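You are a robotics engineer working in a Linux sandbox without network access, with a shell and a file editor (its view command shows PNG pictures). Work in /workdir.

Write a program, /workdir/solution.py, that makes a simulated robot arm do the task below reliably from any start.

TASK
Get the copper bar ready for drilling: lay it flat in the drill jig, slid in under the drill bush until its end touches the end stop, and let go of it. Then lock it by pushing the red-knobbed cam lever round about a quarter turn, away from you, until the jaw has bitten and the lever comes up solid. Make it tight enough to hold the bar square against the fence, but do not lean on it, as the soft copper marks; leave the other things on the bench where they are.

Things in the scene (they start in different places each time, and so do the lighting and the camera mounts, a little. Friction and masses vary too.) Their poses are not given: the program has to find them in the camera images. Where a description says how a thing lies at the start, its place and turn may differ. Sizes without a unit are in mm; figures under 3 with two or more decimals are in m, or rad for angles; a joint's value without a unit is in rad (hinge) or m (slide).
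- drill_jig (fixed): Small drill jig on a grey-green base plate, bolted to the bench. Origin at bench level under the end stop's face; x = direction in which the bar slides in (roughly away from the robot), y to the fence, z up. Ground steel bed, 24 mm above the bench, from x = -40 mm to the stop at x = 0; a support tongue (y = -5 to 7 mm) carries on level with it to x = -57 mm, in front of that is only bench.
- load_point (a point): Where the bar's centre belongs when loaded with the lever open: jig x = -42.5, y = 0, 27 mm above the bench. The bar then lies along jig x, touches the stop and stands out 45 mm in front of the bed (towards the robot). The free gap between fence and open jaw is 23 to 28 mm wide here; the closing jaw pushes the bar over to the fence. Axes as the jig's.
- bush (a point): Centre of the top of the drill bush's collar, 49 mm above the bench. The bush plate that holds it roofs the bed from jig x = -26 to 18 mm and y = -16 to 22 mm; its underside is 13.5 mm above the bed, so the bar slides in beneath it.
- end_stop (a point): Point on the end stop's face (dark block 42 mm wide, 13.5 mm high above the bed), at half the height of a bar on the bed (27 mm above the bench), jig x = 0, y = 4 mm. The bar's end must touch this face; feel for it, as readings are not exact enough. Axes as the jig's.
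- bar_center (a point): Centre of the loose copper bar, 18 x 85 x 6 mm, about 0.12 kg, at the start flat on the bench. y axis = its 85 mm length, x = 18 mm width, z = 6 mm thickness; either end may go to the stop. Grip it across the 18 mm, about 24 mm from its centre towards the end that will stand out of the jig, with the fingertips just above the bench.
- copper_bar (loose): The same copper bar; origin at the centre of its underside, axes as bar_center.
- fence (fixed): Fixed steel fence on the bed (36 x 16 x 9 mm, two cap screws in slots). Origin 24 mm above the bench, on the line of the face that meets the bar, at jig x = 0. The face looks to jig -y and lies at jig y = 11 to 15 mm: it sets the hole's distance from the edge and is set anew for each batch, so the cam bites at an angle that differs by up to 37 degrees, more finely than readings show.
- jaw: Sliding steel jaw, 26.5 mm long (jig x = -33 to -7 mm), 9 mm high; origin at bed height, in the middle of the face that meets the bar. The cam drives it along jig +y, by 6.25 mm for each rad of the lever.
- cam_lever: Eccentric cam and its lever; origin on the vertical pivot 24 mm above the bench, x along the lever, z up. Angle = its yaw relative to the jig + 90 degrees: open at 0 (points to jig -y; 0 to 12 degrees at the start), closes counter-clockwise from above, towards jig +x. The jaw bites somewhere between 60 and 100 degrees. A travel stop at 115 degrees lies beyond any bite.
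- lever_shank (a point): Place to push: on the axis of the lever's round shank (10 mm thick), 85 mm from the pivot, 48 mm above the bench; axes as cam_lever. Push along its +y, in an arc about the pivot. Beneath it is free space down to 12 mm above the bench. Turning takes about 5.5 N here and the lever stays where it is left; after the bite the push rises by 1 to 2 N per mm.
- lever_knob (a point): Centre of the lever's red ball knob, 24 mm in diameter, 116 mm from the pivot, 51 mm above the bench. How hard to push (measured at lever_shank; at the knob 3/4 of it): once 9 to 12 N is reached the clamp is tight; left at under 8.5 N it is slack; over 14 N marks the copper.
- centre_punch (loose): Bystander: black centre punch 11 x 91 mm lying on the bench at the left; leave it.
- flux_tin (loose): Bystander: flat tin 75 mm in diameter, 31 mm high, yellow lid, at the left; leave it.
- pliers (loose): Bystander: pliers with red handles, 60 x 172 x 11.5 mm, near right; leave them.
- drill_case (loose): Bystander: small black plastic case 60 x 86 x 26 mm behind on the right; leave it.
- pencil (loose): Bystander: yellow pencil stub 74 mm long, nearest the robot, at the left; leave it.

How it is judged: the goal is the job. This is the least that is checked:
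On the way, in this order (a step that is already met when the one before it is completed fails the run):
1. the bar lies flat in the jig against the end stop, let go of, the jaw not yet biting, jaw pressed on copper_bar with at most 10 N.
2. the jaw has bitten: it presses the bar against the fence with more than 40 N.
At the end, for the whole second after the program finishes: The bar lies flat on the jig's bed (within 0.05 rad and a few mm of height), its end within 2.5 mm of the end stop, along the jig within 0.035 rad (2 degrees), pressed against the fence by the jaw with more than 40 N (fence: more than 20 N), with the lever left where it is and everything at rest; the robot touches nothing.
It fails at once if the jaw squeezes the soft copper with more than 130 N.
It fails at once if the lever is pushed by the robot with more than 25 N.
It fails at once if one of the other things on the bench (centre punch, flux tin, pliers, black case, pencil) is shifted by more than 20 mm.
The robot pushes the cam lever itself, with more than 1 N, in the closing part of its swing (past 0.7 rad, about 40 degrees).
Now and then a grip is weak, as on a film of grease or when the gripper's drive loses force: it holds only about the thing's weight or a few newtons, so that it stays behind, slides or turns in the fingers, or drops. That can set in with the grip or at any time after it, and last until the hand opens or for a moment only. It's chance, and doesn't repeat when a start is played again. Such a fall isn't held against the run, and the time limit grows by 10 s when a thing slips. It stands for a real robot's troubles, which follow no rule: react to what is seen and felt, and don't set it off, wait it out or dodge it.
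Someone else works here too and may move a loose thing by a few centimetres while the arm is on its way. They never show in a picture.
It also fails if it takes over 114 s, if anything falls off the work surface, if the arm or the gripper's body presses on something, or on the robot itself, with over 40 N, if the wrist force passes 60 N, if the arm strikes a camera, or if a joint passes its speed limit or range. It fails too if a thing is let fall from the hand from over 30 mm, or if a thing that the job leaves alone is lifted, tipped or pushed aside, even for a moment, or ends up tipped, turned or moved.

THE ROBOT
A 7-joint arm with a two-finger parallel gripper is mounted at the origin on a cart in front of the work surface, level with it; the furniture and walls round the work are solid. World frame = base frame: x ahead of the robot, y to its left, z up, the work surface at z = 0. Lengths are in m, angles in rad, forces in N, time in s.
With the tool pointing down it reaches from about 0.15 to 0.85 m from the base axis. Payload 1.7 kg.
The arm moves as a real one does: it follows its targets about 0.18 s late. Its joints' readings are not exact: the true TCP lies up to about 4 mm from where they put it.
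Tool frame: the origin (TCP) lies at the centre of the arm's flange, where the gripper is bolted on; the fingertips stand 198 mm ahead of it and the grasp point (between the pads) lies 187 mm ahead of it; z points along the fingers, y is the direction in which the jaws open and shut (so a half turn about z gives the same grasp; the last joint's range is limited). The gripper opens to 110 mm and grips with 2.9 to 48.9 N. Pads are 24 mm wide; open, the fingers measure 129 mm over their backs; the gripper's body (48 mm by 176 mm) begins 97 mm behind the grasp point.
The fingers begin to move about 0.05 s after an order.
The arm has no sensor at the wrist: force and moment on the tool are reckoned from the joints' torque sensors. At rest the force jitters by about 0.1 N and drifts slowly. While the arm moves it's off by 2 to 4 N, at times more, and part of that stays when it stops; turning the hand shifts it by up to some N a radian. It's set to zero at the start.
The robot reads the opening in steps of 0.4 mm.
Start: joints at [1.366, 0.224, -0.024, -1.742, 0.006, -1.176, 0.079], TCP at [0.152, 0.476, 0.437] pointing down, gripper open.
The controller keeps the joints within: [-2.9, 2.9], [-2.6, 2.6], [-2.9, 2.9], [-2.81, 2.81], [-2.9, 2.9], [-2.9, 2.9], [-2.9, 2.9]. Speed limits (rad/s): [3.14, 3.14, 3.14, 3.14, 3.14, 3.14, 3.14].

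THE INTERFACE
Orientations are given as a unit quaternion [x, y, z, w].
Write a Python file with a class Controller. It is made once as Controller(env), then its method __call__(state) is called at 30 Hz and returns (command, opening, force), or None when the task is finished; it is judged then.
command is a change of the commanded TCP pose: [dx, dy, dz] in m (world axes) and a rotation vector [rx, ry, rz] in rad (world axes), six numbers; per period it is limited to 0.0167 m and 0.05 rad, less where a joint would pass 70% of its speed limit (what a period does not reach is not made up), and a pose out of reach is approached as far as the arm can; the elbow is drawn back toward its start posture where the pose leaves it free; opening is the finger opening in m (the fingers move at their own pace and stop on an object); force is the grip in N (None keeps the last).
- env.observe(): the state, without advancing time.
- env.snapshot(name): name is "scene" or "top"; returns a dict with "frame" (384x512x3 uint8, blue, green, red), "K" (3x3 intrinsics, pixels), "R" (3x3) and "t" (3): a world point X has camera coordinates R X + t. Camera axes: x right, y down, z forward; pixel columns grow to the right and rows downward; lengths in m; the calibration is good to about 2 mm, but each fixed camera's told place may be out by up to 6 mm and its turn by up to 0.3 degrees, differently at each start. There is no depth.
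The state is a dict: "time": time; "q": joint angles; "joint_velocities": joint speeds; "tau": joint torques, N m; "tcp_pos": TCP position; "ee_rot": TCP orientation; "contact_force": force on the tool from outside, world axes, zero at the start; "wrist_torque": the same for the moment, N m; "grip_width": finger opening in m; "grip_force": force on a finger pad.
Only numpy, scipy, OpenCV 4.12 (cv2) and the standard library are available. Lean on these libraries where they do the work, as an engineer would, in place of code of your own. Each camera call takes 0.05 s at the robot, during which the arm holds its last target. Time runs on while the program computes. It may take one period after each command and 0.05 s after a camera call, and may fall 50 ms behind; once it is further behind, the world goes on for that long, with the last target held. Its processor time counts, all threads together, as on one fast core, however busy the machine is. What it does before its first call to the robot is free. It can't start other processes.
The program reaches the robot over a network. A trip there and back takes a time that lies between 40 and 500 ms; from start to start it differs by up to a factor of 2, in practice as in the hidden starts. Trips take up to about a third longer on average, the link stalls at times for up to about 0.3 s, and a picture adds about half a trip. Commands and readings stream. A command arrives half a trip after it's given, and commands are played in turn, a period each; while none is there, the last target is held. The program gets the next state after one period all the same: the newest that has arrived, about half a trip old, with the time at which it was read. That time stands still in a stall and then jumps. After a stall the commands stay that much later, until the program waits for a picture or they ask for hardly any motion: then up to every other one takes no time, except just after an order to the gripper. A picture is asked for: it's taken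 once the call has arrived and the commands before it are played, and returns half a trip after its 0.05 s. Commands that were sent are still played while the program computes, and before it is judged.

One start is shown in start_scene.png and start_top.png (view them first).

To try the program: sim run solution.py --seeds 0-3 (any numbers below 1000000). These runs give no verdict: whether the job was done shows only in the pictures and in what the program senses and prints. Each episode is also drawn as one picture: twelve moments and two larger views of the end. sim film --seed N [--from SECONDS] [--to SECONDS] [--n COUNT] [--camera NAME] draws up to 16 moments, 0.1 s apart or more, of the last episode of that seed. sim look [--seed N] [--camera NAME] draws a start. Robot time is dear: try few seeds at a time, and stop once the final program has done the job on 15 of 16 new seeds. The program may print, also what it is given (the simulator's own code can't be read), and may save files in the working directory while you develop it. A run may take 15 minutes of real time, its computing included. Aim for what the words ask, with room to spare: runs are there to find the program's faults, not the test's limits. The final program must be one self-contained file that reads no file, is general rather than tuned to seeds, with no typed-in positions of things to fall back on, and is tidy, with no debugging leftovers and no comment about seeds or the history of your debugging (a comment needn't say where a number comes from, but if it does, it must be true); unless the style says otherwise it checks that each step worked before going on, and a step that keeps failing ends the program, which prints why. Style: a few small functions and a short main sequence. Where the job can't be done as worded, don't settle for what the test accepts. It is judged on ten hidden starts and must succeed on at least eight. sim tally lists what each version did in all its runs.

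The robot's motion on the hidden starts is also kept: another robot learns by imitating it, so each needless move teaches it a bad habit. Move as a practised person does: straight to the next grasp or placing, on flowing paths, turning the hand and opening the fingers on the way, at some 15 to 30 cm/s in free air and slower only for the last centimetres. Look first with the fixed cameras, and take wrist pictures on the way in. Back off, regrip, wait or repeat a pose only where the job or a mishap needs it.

View /workdir/start_scene.png

View /workdir/start_top.png

```bash
cd /workdir; ls -la; sim --help; sim run --help; sim look --help; sim film --help; nproc; python -c "import cv2,scipy,sys;print(cv2.__version__,scipy.__version__,sys.version)"
```

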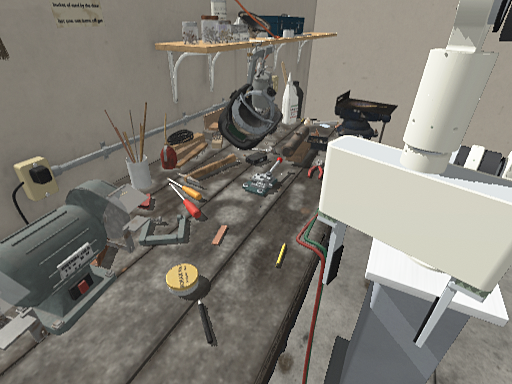

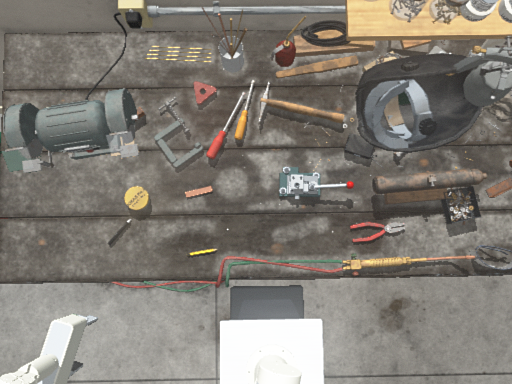

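```text
total 640
drwxr-xr-x  3 agent agent   4096 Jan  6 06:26 .
drwxr-xr-x 23 root  root    4096 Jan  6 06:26 ..
drwxr-xr-x  2 agent agent   4096 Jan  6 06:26 pics
-rw-r--r--  1 agent agent 312452 Jan  1  1970 start_scene.png
-rw-r--r--  1 agent agent 324687 Jan  1  1970 start_top.png
usage: sim [-h] {run,look,film,tally} ...

positional arguments:
  {run,look,film,tally}

options:
  -h, --help            show this help message and exit
usage: sim run [-h] [--seeds SEEDS] [--film] program

positional arguments:
  program

options:
  -h, --help     show this help message and exit
  --seeds SEEDS
  --film
usage: sim look [-h] [--seed SEED] [--camera CAMERA]

options:
  -h, --help       show this help message and exit
  --seed SEED
  --camera CAMERA
usage: sim film [-h] [--seed SEED] [--from START] [--to STOP] [--n N]
                [--camera CAMERA]

options:
  -h, --help       show this help message and exit
  --seed SEED
  --from START
  --to STOP
  --n N
  --camera CAMERA
4
4.12.0 1.16.1 3.13.15 (main, Aug  5 2026, 12:25:43) [GCC 15.3.0]
```

```bash
cd /workdir; mkdir -p d; cat > grab.py <<'E'
import numpy as np, pickle, time, os, glob
class Controller:
    def __init__(s, env):
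        s.env=env
    def __call__(s, st):
        d={'st':st}
        for n in ('top','scene'):
            d[n]=s.env.snapshot(n)
        d['st2']=s.env.observe()
        k=len(glob.glob('/workdir/d/g*.pkl'))
        pickle.dump(d,open('d/g%02d.pkl'%k,'wb'))
        if k==0: print(st, d['st2']['time'], [ (n,d[n]['K'],d[n]['R'],d[n]['t'], d[n].keys()) for n in ('top','scene')], dir(s.env))
        return None
E
time sim run grab.py --seeds 0-7; ls d pics; sim look --seed 1 --camera top
```

```text
seed 0: ran (1.94 s)
  peaks (forces smoothed over 0.04 s; joint_speed as a share of its limit): {'wrist_N': 0.02, 'joint_speed': 0.0}
seed 1: ran (1.8 s)
  peaks (forces smoothed over 0.04 s; joint_speed as a share of its limit): {'wrist_N': 0.02, 'joint_speed': 0.0}
  printed:
    {'time': 0.0, 'q': array([ 1.36570409,  0.22361988, -0.0238495 , -1.74300182,  0.00581122,
           -1.17575459,  0.07919014]), 'joint_velocities': array([-0.00280562, -0.00043145,  0.00335369,  0.00243607,  0.00225973,
            0.001482  ,  0.00132443]), 'tau': array([-6.54012016e-03, -2.11897747e+01, -7.36812916e-01,  1.04544602e+01,
           -4.67429665e-01,  4.61079127e-02,  5.82771261e-03]), 'tcp_pos': array([0.15236972, 0.47602836, 0.43671728]), 'ee_rot': array([ 8.07727539e-01,  5.89555844e-01, -2.95661977e-04,  2.05445545e-04]), 'contact_force': array([0., 0., 0.]), 'wrist_torque': array([ 0.00248791, -0.00569223,  0.0016841 ]), 'grip_force': 0.0, 'grip_width': 0.11033} 0.4333 [('top', array([[435.99498993,   0.        , 261.70603745],
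           [  0.        , 435.99498993, 200.40561799],
           [  0.        ,   0.        ,   1.        ]]), array([[-0.01927047, -0.99980101,  0.00515596],
           [-0.99712252,  0.01884017, -0.07342833],
           [ 0.07331658, -0.00655613, -0.99728717]]), array([0.04219654, 0.50875858, 1.3324659 ]), dict_keys(['frame', 'K', 'R', 't'])), ('scene', array([[280.55798031,   0.        , 253.58712067],
           [  0.        , 280.55798031, 190.06478747],
           [  0.        ,   0.        ,   1.        ]]), array([[-0.89570496, -0.44462814, -0.00429361],
           [-0.23105492,  0.47366768, -0.84985443],
           [ 0.37990294, -0.76022677, -0.52700001]]), array([0.5159595 , 0.14780144, 0.79967578]), dict_keys(['frame', 'K', 'R', 't']))] ['MotionError', '__class__', '__delattr__', '__dict__', '__dir__', '__doc__', '__eq__', '__format__', '__ge__', '__getattribute__', '__getstate__', '__gt__', '__hash__', '__init__', '__init_subclass__', '__le__', '__lt__', '__module__', '__ne__', '__new__', '__reduce__', '__reduce_ex__', '__repr__', '__setattr__', '__sizeof__', '__str__', '__subclasshook__', '__weakref__', 'observe', 'snapshot']
seed 2: ran (1.77 s)
  peaks (forces smoothed over 0.04 s; joint_speed as a share of its limit): {'wrist_N': 0.02, 'joint_speed': 0.0}
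seed 3: ran (1.83 s)
  peaks (forces smoothed over 0.04 s; joint_speed as a share of its limit): {'wrist_N': 0.02, 'joint_speed': 0.0}
seed 4: ran (1.89 s)
  peaks (forces smoothed over 0.04 s; joint_speed as a share of its limit): {'wrist_N': 0.02, 'joint_speed': 0.0}
seed 5: ran (1.77 s)
  peaks (forces smoothed over 0.04 s; joint_speed as a share of its limit): {'wrist_N': 0.02, 'joint_speed': 0.0}
seed 6: ran (1.97 s)
  peaks (forces smoothed over 0.04 s; joint_speed as a share of its limit): {'wrist_N': 0.02, 'joint_speed': 0.0}
seed 7: ran (1.88 s)
  peaks (forces smoothed over 0.04 s; joint_speed as a share of its limit): {'wrist_N': 0.02, 'joint_speed': 0.0}
8 run
d:
g00.pkl
g01.pkl
g02.pkl
g03.pkl
g04.pkl
g05.pkl
g06.pkl
g07.pkl

pics:
picture: /workdir/pics/look_1.png

real	0m12.386s
user	0m0.026s
sys	0m0.004s
```

```bash
cd /workdir; cat > v.py <<'E'
import pickle,glob,cv2,numpy as np
np.set_printoptions(precision=4,suppress=True)
D=[pickle.load(open(f,'rb')) for f in sorted(glob.glob('d/g*.pkl'))]
for d in D:
    print([(-d[n]['R'].T@d[n]['t'],d[n]['K'][0,0].round(1)) for n in ('top','scene')], d['st2']['time'])
cv2.imwrite('pics/a.png',np.vstack([np.hstack([cv2.resize(d['top']['frame'][120:270,120:420],None,fx=3,fy=3,interpolation=cv2.INTER_CUBIC) for d in D[i:i+2]]) for i in range(0,8,2)]))
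cv2.imwrite('pics/b.png',np.vstack([np.hstack([cv2.resize(d['scene']['frame'][130:280,160:340],None,fx=3,fy=3,interpolation=cv2.INTER_CUBIC) for d in D[i:i+3]]) for i in (0,3,5)]))
E
python v.py
```

View /workdir/pics/a.png

View /workdir/pics/b.png

View /workdir/pics/look_1.png

```text
[(array([0.4104, 0.0413, 1.366 ]), np.float64(436.0)), (array([0.1925, 0.7673, 0.5493]), np.float64(280.6))] 0.4333
[(array([0.4119, 0.0334, 1.3898]), np.float64(436.0)), (array([0.1812, 0.7603, 0.5594]), np.float64(280.6))] 0.4667
[(array([0.3967, 0.0338, 1.3949]), np.float64(436.0)), (array([0.1717, 0.7487, 0.5552]), np.float64(280.6))] 0.4167
[(array([0.4106, 0.052 , 1.3705]), np.float64(436.0)), (array([0.1763, 0.749 , 0.5466]), np.float64(280.6))] 0.55
[(array([0.387 , 0.0397, 1.3926]), np.float64(436.0)), (array([0.1832, 0.7766, 0.5479]), np.float64(280.6))] 0.4167
[(array([0.4126, 0.0395, 1.3626]), np.float64(436.0)), (array([0.1877, 0.7711, 0.5709]), np.float64(280.6))] 0.5083
[(array([0.3948, 0.021 , 1.3935]), np.float64(436.0)), (array([0.1941, 0.7768, 0.5719]), np.float64(280.6))] 0.5833
[(array([0.4117, 0.0503, 1.3627]), np.float64(436.0)), (array([0.1624, 0.7556, 0.5435]), np.float64(280.6))] 0.5083
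```

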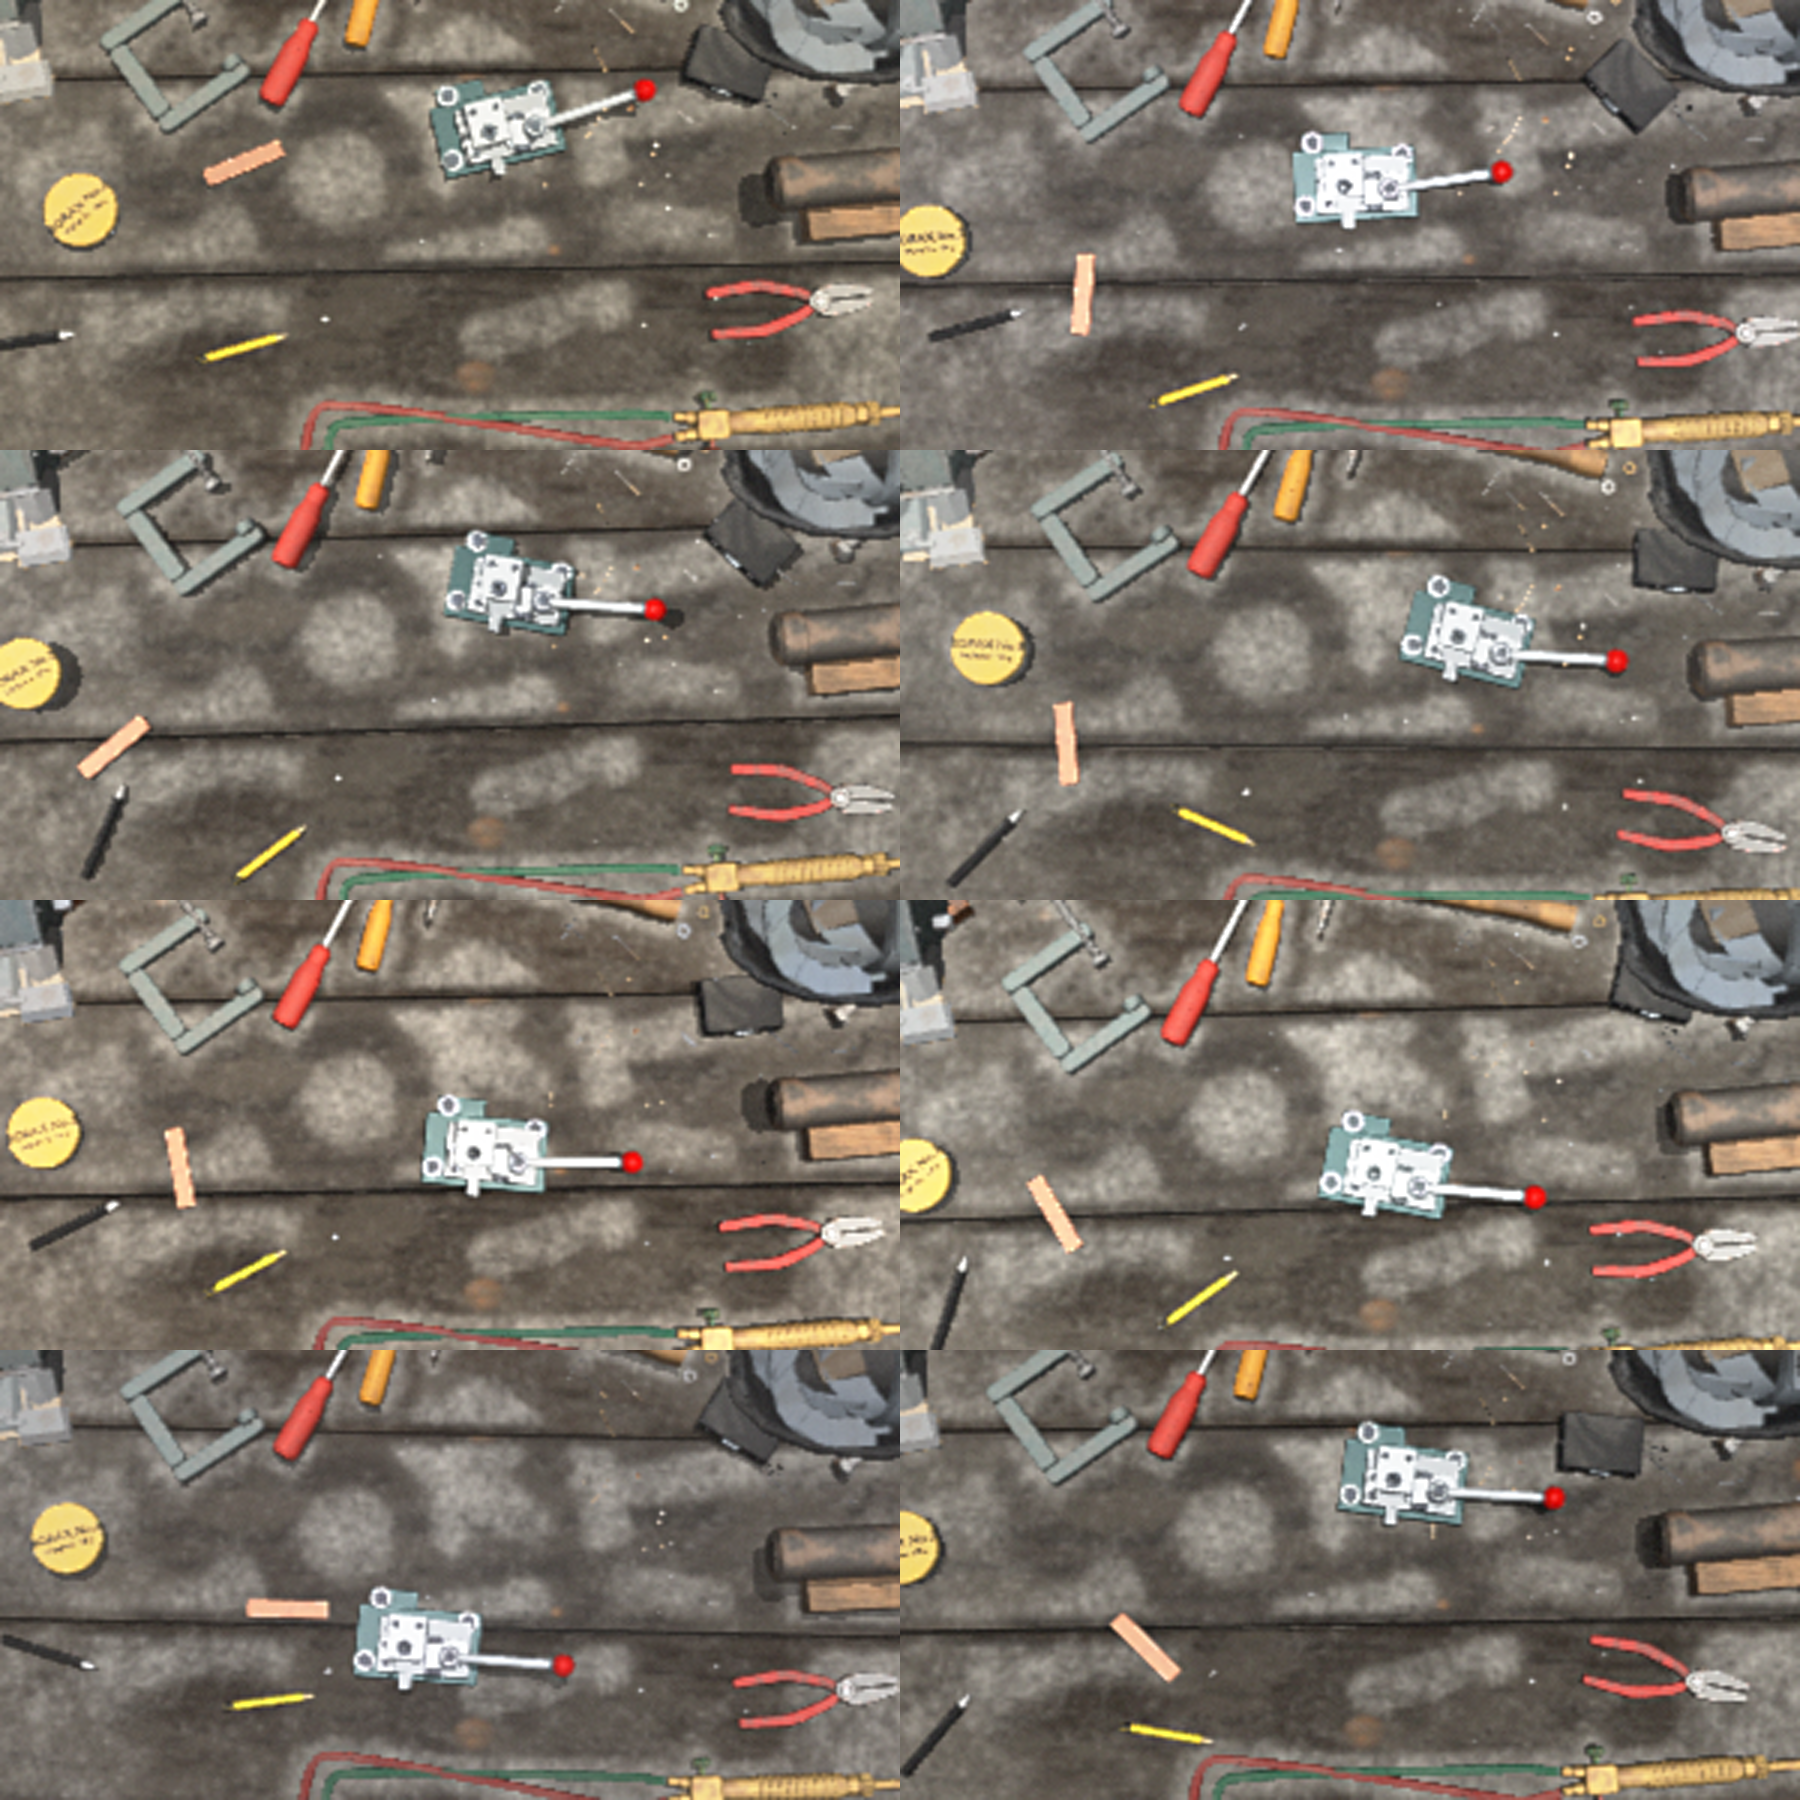

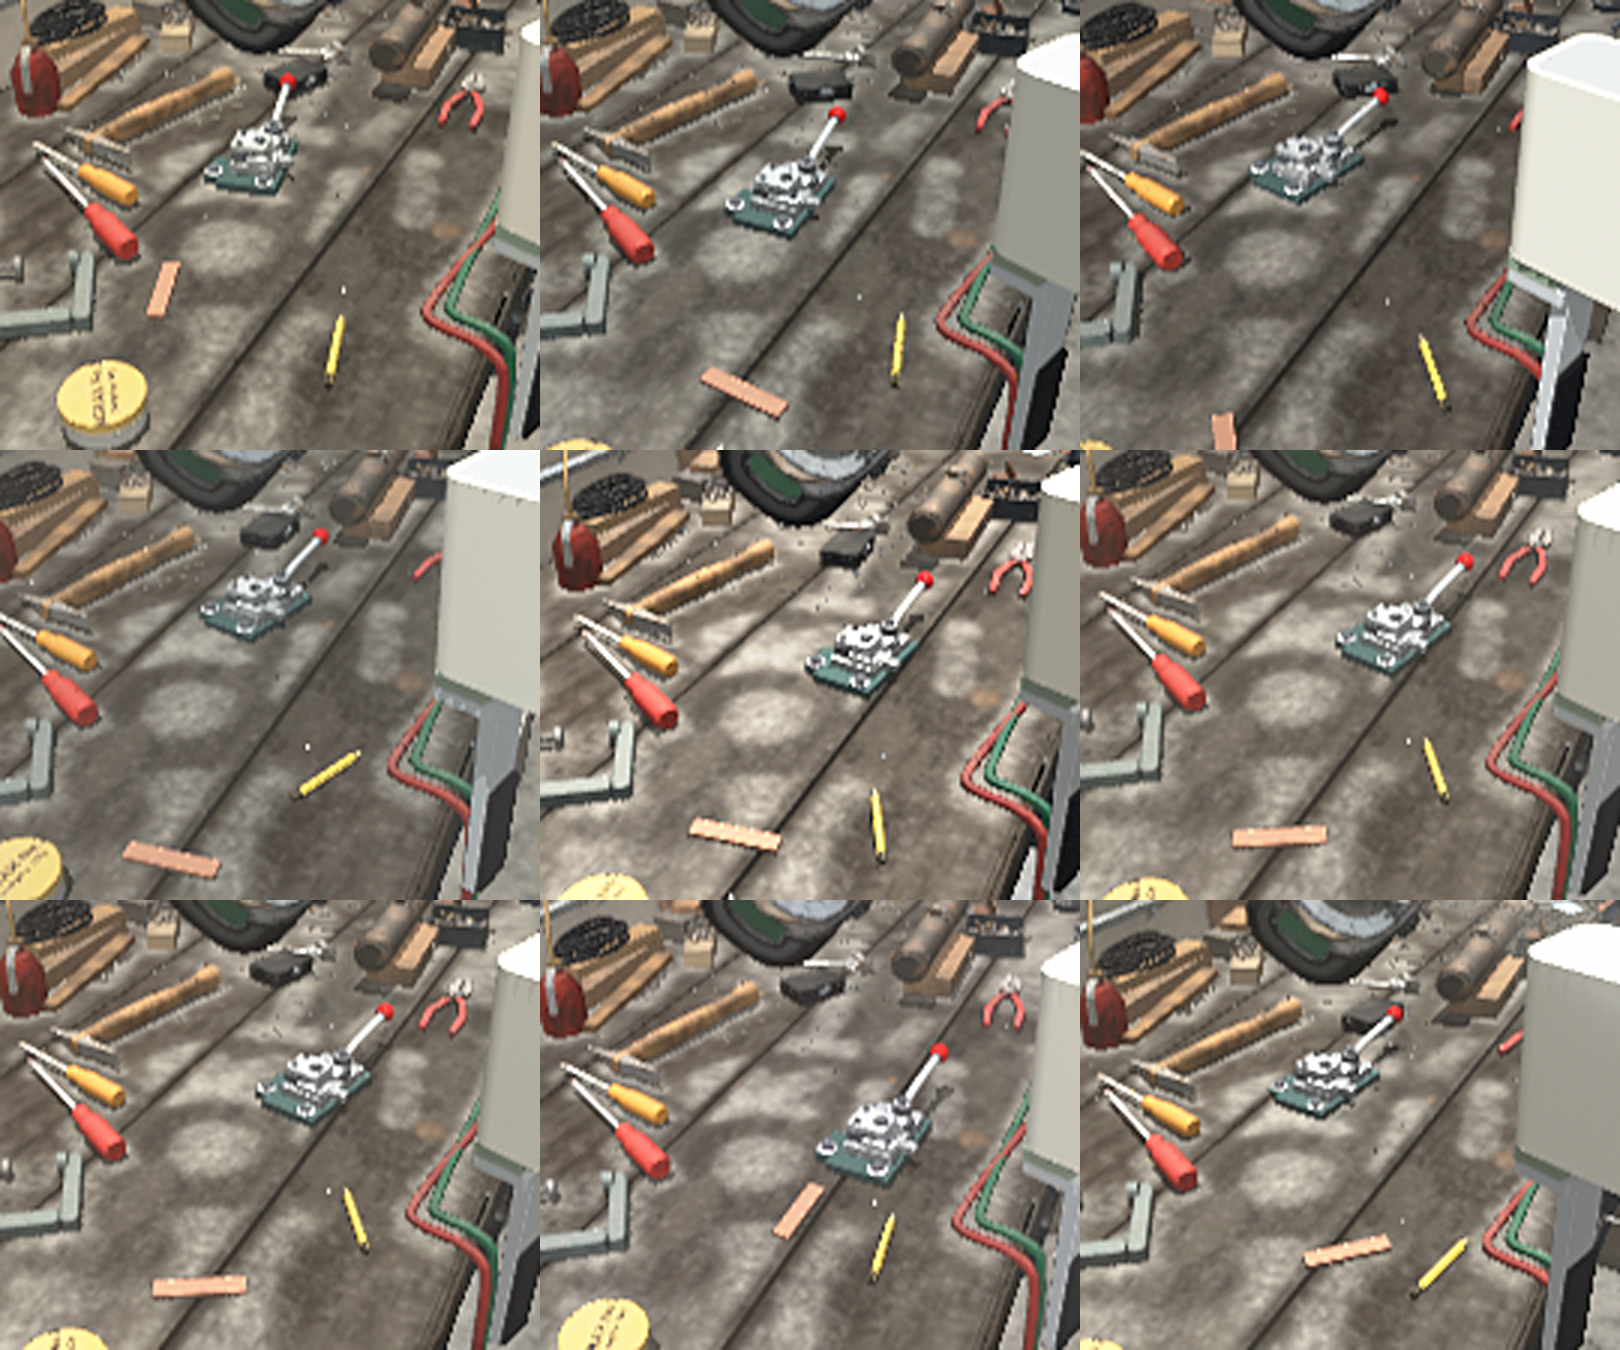

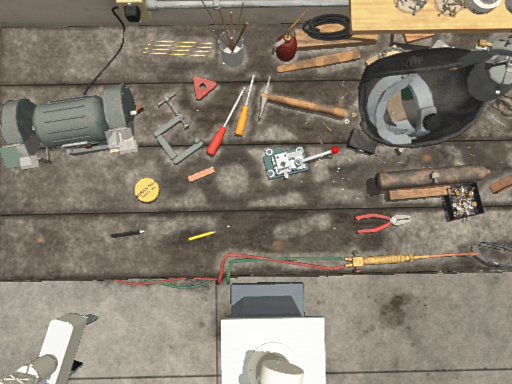

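```bash
cd /workdir; cat > lib.py <<'E'
import pickle,glob,cv2,numpy as np
np.set_printoptions(precision=4,suppress=True,linewidth=160)
def load(p): return [pickle.load(open(f,'rb')) for f in sorted(glob.glob(p))]
def proj(c,X):
    p=(X@c['R'].T+c['t'])@c['K'].T
    return p[...,:2]/p[...,2:]
def back(c,uv,z):
    o=-c['R'].T@c['t']; d=c['R'].T@np.linalg.solve(c['K'],[uv[0],uv[1],1]); return o+d*(z-o[2])/d[2]
def rect(c,pose,z,xr,yr,res,interp=cv2.INTER_CUBIC):
    x=np.arange(xr[1],xr[0],-res)[:,None]; y=np.arange(yr[1],yr[0],-res)[None]
    cs,sn=np.cos(pose[2]),np.sin(pose[2])
    X=np.stack([pose[0]+cs*x-sn*y,pose[1]+sn*x+cs*y,z+0*x*y],-1)
    uv=proj(c,X).astype('f4')
    return cv2.remap(c['frame'].astype('f4'),uv[...,0],uv[...,1],interp)
E
cat > avg.py <<'E'
from lib import *
from scipy.optimize import least_squares
D=load('d/g*.pkl')
bush=[(490,132),(1345-900,186),(499,588-450),(1458-900,636-450),(473,1153-900),(1374-900,1173-900),(404,1647-1350),(1394-900,1479-1350)]
yaw=np.radians([10,1,-9,-11,-4,-9,-4,-4])
P=[]
for d,b,y in zip(D,bush,yaw):
    p=back(d['top'],(120+b[0]/3-1/3,120+b[1]/3-1/3),.04); P.append([p[0]+.012,p[1]-.003,y])
P=np.array(P)
def R(d,p): 
    a=rect(d['top'],p,.03,(-.065,.05),(-.085,.065),.001); return (a-a.mean())/a.std()
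for it in range(4):
    T=np.mean([R(d,p) for d,p in zip(D,P)],0)
    for i,d in enumerate(D):
        P[i]=least_squares(lambda p:(R(d,p)-T).ravel(),P[i],jac=lambda p:np.stack([(R(d,p+e)-R(d,p-e)).ravel()/2/e.sum() for e in np.diag([5e-4,5e-4,.01])],1)).x
print(P); np.save('d/P.npy',P)
A=np.mean([rect(d['top'],p,.03,(-.07,.06),(-.10,.07),.000125) for d,p in zip(D,P)],0)
A=np.clip(A+1.0*(A-cv2.GaussianBlur(A,(0,0),16)),0,255).astype('u1')
for x in range(-70,61,10):
    r=int((60-x)*8); cv2.line(A,(0,r),(20,r),(0,255,255)); cv2.putText(A,str(x),(22,r),0,.5,(0,255,255))
    for y in range(-100,71,10): cv2.circle(A,(int((70-y)*8),r),2,(0,0,255),-1); cv2.putText(A,str(y),(int((70-y)*8),20),0,.5,(0,255,255))
cv2.imwrite('pics/a.png',A)
cv2.imwrite('pics/b.png',np.vstack([np.hstack([cv2.resize(d['top']['frame'][int(u[1])-22:int(u[1])+22,int(u[0])-25:int(u[0])+55],None,fx=10,fy=10,interpolation=0) for d,u in [(D[j],proj(D[j]['top'],np.r_[P[j,:2],.03])) for j in (i,i+1)]]) for i in (0,2,4)]))
E
python avg.py; sim look --seed 1 --camera foo
```

View /workdir/pics/a.png

View /workdir/pics/b.png

```text
[[ 0.6322 -0.0326  0.2621]
 [ 0.5925  0.0166  0.0845]
 [ 0.6446 -0.0451 -0.1652]
 [ 0.611  -0.0886 -0.1951]
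 [ 0.5309 -0.018  -0.0724]
 [ 0.5246 -0.0239 -0.1801]
 [ 0.4745  0.0453 -0.0429]
 [ 0.6441 -0.0598 -0.0967]]
refused: cameras: scene, top
```

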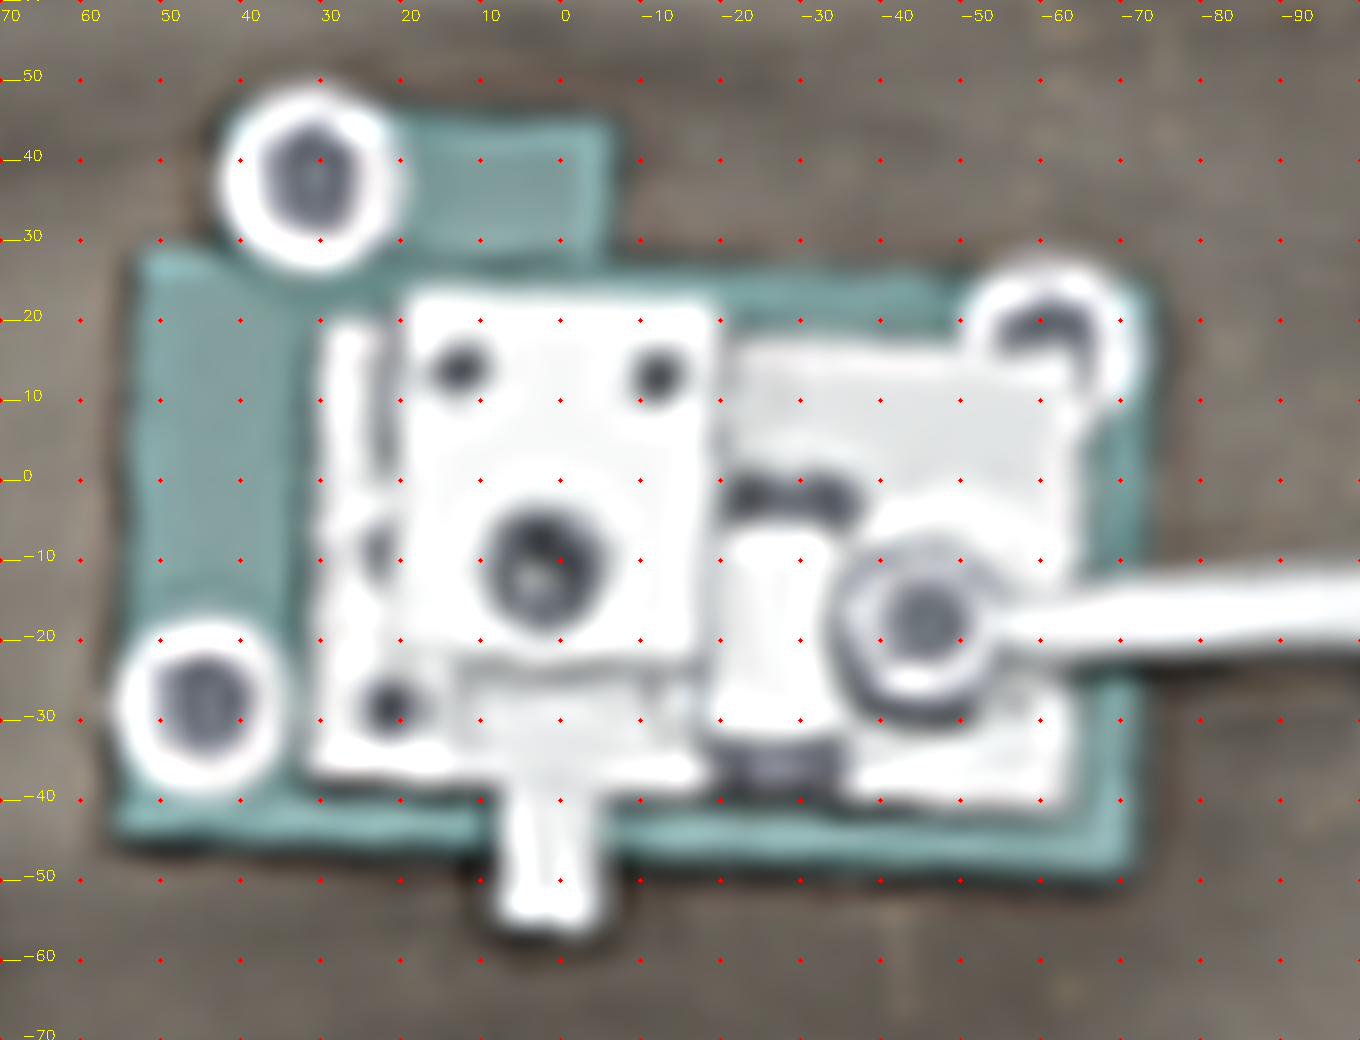

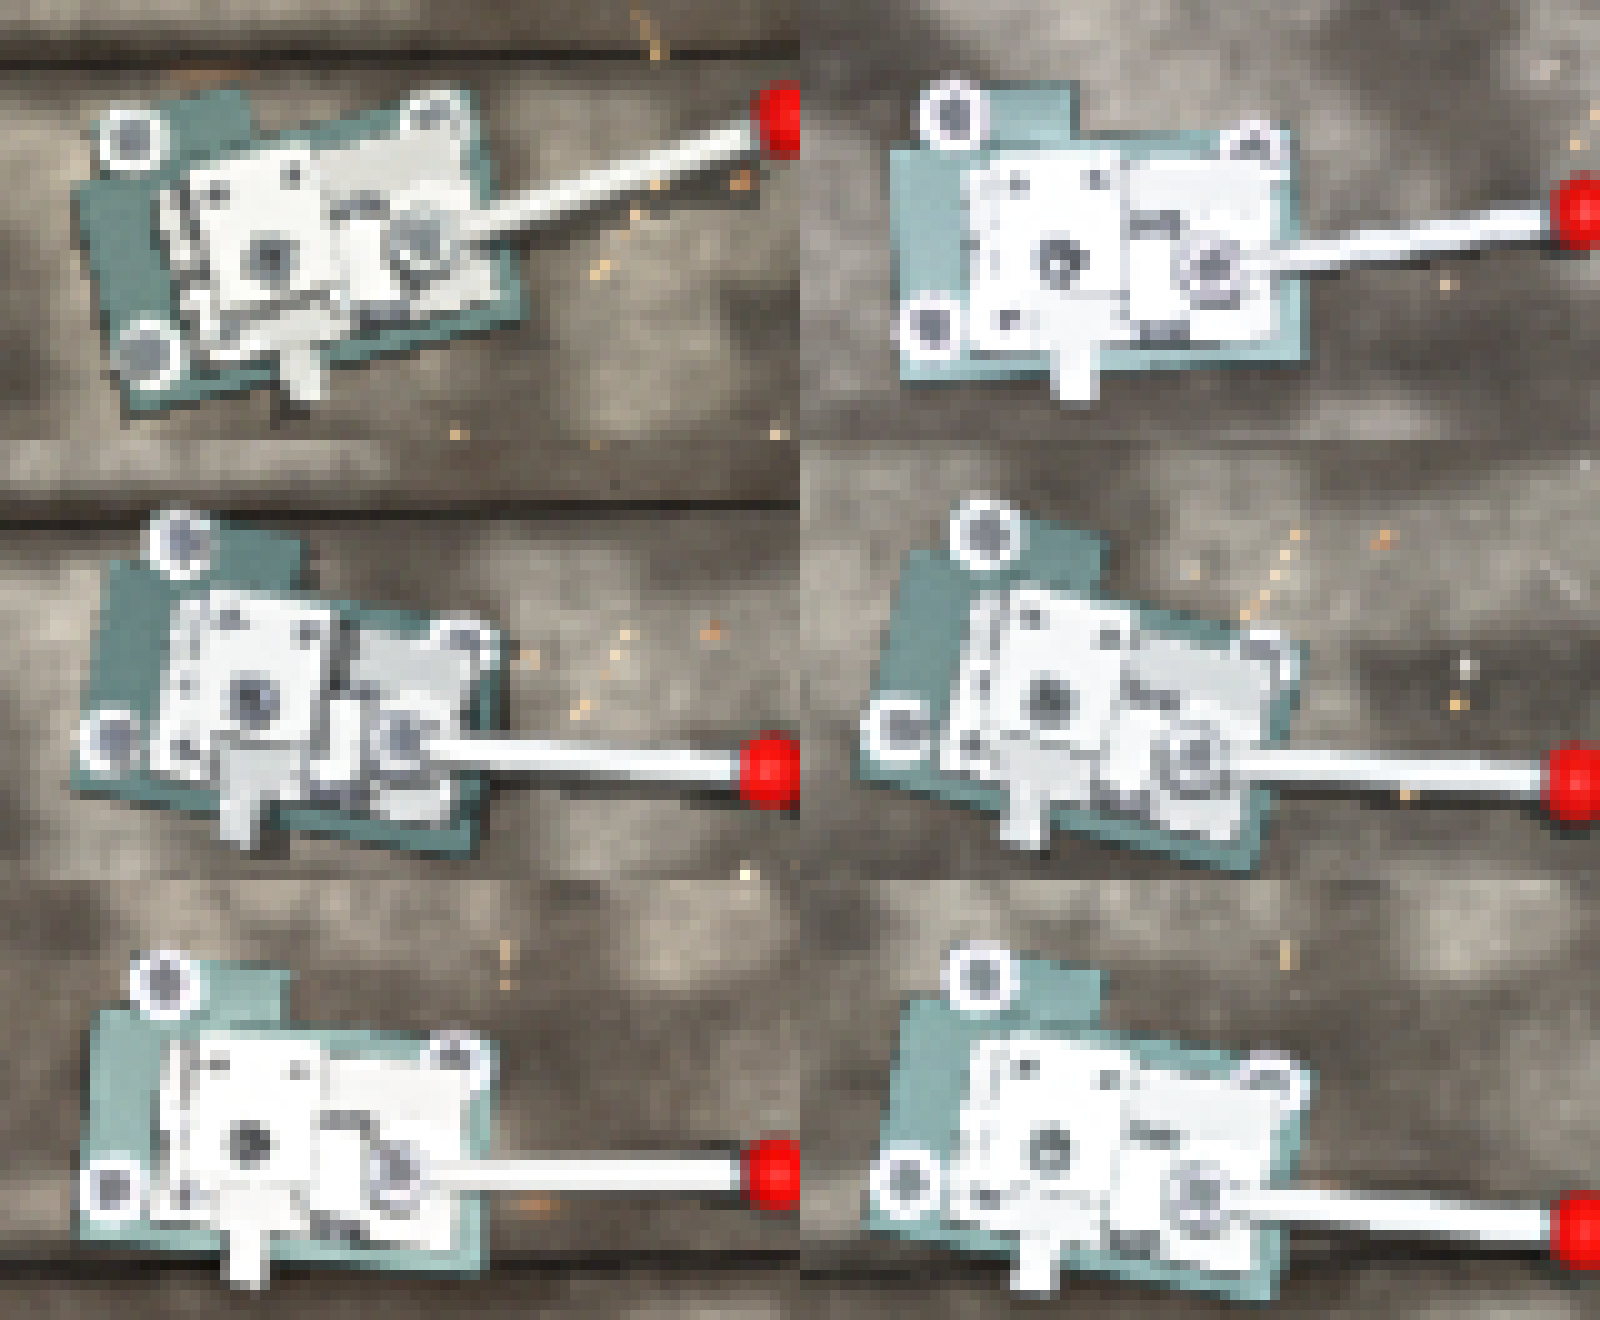

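```bash
cd /workdir; cat > avg2.py <<'E'
from lib import *
D=load('d/g*.pkl'); P=np.load('d/P.npy')
P[:,2]-=np.radians(2.0)
def show(z,name):
    A=np.mean([rect(d['top'],p,z,(-.07,.06),(-.10,.07),.000125) for d,p in zip(D,P)],0)
    A=np.clip(A,0,255).astype('u1')
    for x in range(-70,61,5):
        r=int((60-x)*8)
        if x%10==0: cv2.putText(A,str(x),(2,r),0,.5,(0,255,255))
        for y in range(-100,71,5):
            cv2.circle(A,(int((70-y)*8),r),2 if x%10==0 and y%10==0 else 1,(0,0,255),-1)
            if y%10==0:cv2.putText(A,str(y),(int((70-y)*8),20),0,.5,(0,255,255))
    cv2.imwrite(name,A)
show(.024,'pics/a.png')
for d in D:
    f=d['top']['frame']; h=cv2.cvtColor(f,cv2.COLOR_BGR2HSV)
    m=cv2.inRange(h,(4,55,170),(16,170,255))
    n,l,s,c=cv2.connectedComponentsWithStats(m)
    print([(s[i,4],c[i].round(),np.round(cv2.minAreaRect(np.argwhere(l==i))[1]),np.median(h[l==i],0)) for i in range(1,n) if s[i,4]>60])
E
python avg2.py
```

View /workdir/pics/a.png

```text
[(np.int32(147), array([330.,  27.]), array([25.,  7.]), array([ 16., 121., 207.])), (np.int32(240), array([308.,  39.]), array([17., 40.]), array([ 15., 103., 194.])), (np.int32(116), array([416.,  36.]), array([ 6., 28.]), array([ 14., 125., 221.])), (np.int32(74), array([367.,  36.]), array([24.,  5.]), array([ 16. , 119. , 212.5])), (np.int32(279), array([334.,  57.]), array([ 9., 44.]), array([ 15., 122., 199.])), (np.int32(112), array([286.,  67.]), array([ 6., 19.]), array([ 15., 121., 197.])), (np.int32(83), array([198.,  82.]), array([11., 13.]), array([  4., 124., 212.])), (np.int32(62), array([209.,  84.]), array([ 9., 10.]), array([  4., 125., 213.])), (np.int32(265), array([295., 101.]), array([66.,  6.]), array([ 15., 120., 202.])), (np.int32(87), array([338., 111.]), array([18.,  6.]), array([ 15., 121., 203.])), (np.int32(157), array([201., 174.]), array([ 6., 27.]), array([ 12., 107., 241.])), (np.int32(428), array([420., 192.]), array([ 8., 60.]), array([ 14.5, 108. , 197.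 ])), (np.int32(75), array([447., 255.]), array([ 2., 38.]), array([ 11., 119., 213.]))]
[(np.int32(158), array([335.,  33.]), array([26.,  7.]), array([ 16., 109., 202.])), (np.int32(226), array([312.,  45.]), array([35., 16.]), array([ 14.,  90., 189.])), (np.int32(67), array([371.,  42.]), array([ 4., 24.]), array([ 16., 107., 210.])), (np.int32(99), array([419.,  42.]), array([26.,  6.]), array([ 14., 113., 205.])), (np.int32(252), array([339.,  63.]), array([ 9., 40.]), array([ 15., 111., 196.])), (np.int32(102), array([292.,  72.]), array([ 6., 19.]), array([ 15., 110., 194.])), (np.int32(247), array([299., 106.]), array([59.,  6.]), array([ 15., 109., 202.])), (np.int32(98), array([341., 115.]), array([25.,  6.]), array([ 15. , 107.5, 196. ])), (np.int32(533), array([424., 195.]), array([10., 60.]), array([ 14.,  96., 199.])), (np.int32(144), array([181., 218.]), array([ 6., 27.]), array([ 14.,  79., 253.])), (np.int32(81), array([451., 258.]), array([ 2., 38.]), array([ 10., 108., 221.]))]
[(np.int32(122), array([329.,  34.]), array([21.,  7.]), array([ 16. , 116. , 207.5])), (np.int32(240), array([309.,  45.]), array([16., 35.]), array([ 14.,  96., 195.])), (np.int32(149), array([415.,  40.]), array([ 7., 28.]), array([ 14., 118., 217.])), (np.int32(62), array([370.,  41.]), array([15.,  5.]), array([ 16., 113., 207.])), (np.int32(270), array([334.,  63.]), array([ 8., 43.]), array([ 15., 116., 200.])), (np.int32(107), array([289.,  73.]), array([ 6., 19.]), array([ 15., 116., 200.])), (np.int32(366), array([307., 108.]), array([85.,  6.]), array([ 15., 113., 200.])), (np.int32(470), array([420., 193.]), array([ 9., 60.]), array([ 14., 102., 199.])), (np.int32(137), array([158., 218.]), array([ 6., 27.]), array([ 14.,  88., 253.])), (np.int32(107), array([456., 254.]), array([ 3., 48.]), array([ 10., 113., 230.]))]
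[(np.int32(137), array([341.,  39.]), array([25.,  7.]), array([ 16., 112., 203.])), (np.int32(229), array([319.,  50.]), array([35., 16.]), array([ 15.,  92., 192.])), (np.int32(92), array([377.,  48.]), array([24.,  6.]), array([ 16. , 110. , 205.5])), (np.int32(155), array([428.,  49.]), array([28.,  7.]), array([ 14., 115., 211.])), (np.int32(260), array([345.,  69.]), array([ 9., 42.]), array([ 15., 112., 197.])), (np.int32(109), array([298.,  77.]), array([ 6., 19.]), array([ 15., 111., 194.])), (np.int32(371), array([315., 114.]), array([86.,  7.]), array([ 15., 110., 199.])), (np.int32(508), array([428., 204.]), array([10., 60.]), array([ 14.,  98., 197.])), (np.int32(168), array([175., 218.]), array([27.,  6.]), array([ 14.,  86., 252.])), (np.int32(111), array([462., 268.]), array([ 3., 50.]), array([ 10., 110., 224.]))]
[(np.int32(106), array([331.,  40.]), array([ 7., 25.]), array([ 16. , 102. , 179.5])), (np.int32(135), array([415.,  47.]), array([ 8., 27.]), array([ 14., 109., 190.])), (np.int32(78), array([345.,  67.]), array([ 8., 17.]), array([ 15. , 107. , 176.5])), (np.int32(364), array([308., 113.]), array([85.,  6.]), array([ 15., 116., 206.])), (np.int32(97), array([418., 184.]), array([ 7., 19.]), array([ 13.,  71., 184.])), (np.int32(79), array([389., 187.]), array([ 7., 17.]), array([ 13.,  72., 188.])), (np.int32(563), array([418., 198.]), array([10., 59.]), array([ 14., 107., 218.])), (np.int32(139), array([180., 209.]), array([26.,  6.]), array([ 15.,  91., 254.])), (np.int32(76), array([447., 261.]), array([ 2., 37.]), array([ 10., 116., 229.]))]
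[(np.int32(78), array([328.,  41.]), array([ 7., 18.]), array([ 16., 107., 182.])), (np.int32(62), array([299.,  49.]), array([10., 11.]), array([ 15. ,  87. , 177.5])), (np.int32(91), array([413.,  49.]), array([27.,  6.]), array([ 14., 111., 197.])), (np.int32(103), array([343.,  69.]), array([ 8., 17.]), array([ 15., 111., 180.])), (np.int32(69), array([319.,  74.]), array([ 8., 12.]), array([ 15., 108., 179.])), (np.int32(318), array([306., 117.]), array([82.,  7.]), array([ 15., 108., 201.])), (np.int32(104), array([419., 188.]), array([ 7., 20.]), array([ 14.,  62., 188.])), (np.int32(79), array([389., 192.]), array([ 7., 17.]), array([ 14.,  64., 190.])), (np.int32(517), array([419., 204.]), array([10., 60.]), array([ 15.,  99., 218.])), (np.int32(102), array([171., 223.]), array([28.,  6.]), array([ 14.,  84., 253.])), (np.int32(113), array([455., 266.]), array([ 2., 49.]), array([ 10., 111., 233.]))]
[(np.int32(82), array([362.,   3.]), array([16.,  7.]), array([ 16., 113., 203.])), (np.int32(2162), array([423.,  28.]), array([157.,  33.]), array([ 16., 108., 206.])), (np.int32(166), array([303., 108.]), array([42.,  5.]), array([ 15. , 112. , 197.5])), (np.int32(65), array([342., 118.]), array([13.,  5.]), array([ 15., 110., 191.])), (np.int32(311), array([422., 201.]), array([ 7., 49.]), array([ 14.,  97., 188.])), (np.int32(145), array([215., 206.]), array([27.,  5.]), array([ 12.,  90., 249.])), (np.int32(76), array([445., 264.]), array([ 2., 38.]), array([  9. , 110. , 205.5]))]
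[(np.int32(72), array([331.,  29.]), array([ 8., 19.]), array([ 16., 109., 178.])), (np.int32(178), array([295., 103.]), array([43.,  5.]), array([ 15. , 116. , 199.5])), (np.int32(68), array([335., 113.]), array([14.,  6.]), array([ 15. , 114.5, 193. ])), (np.int32(399), array([418., 193.]), array([ 9., 55.]), array([ 14., 101., 187.])), (np.int32(163), array([202., 219.]), array([27.,  6.]), array([ 13.,  92., 247.])), (np.int32(77), array([443., 256.]), array([ 2., 37.]), array([ 10., 113., 203.]))]
```

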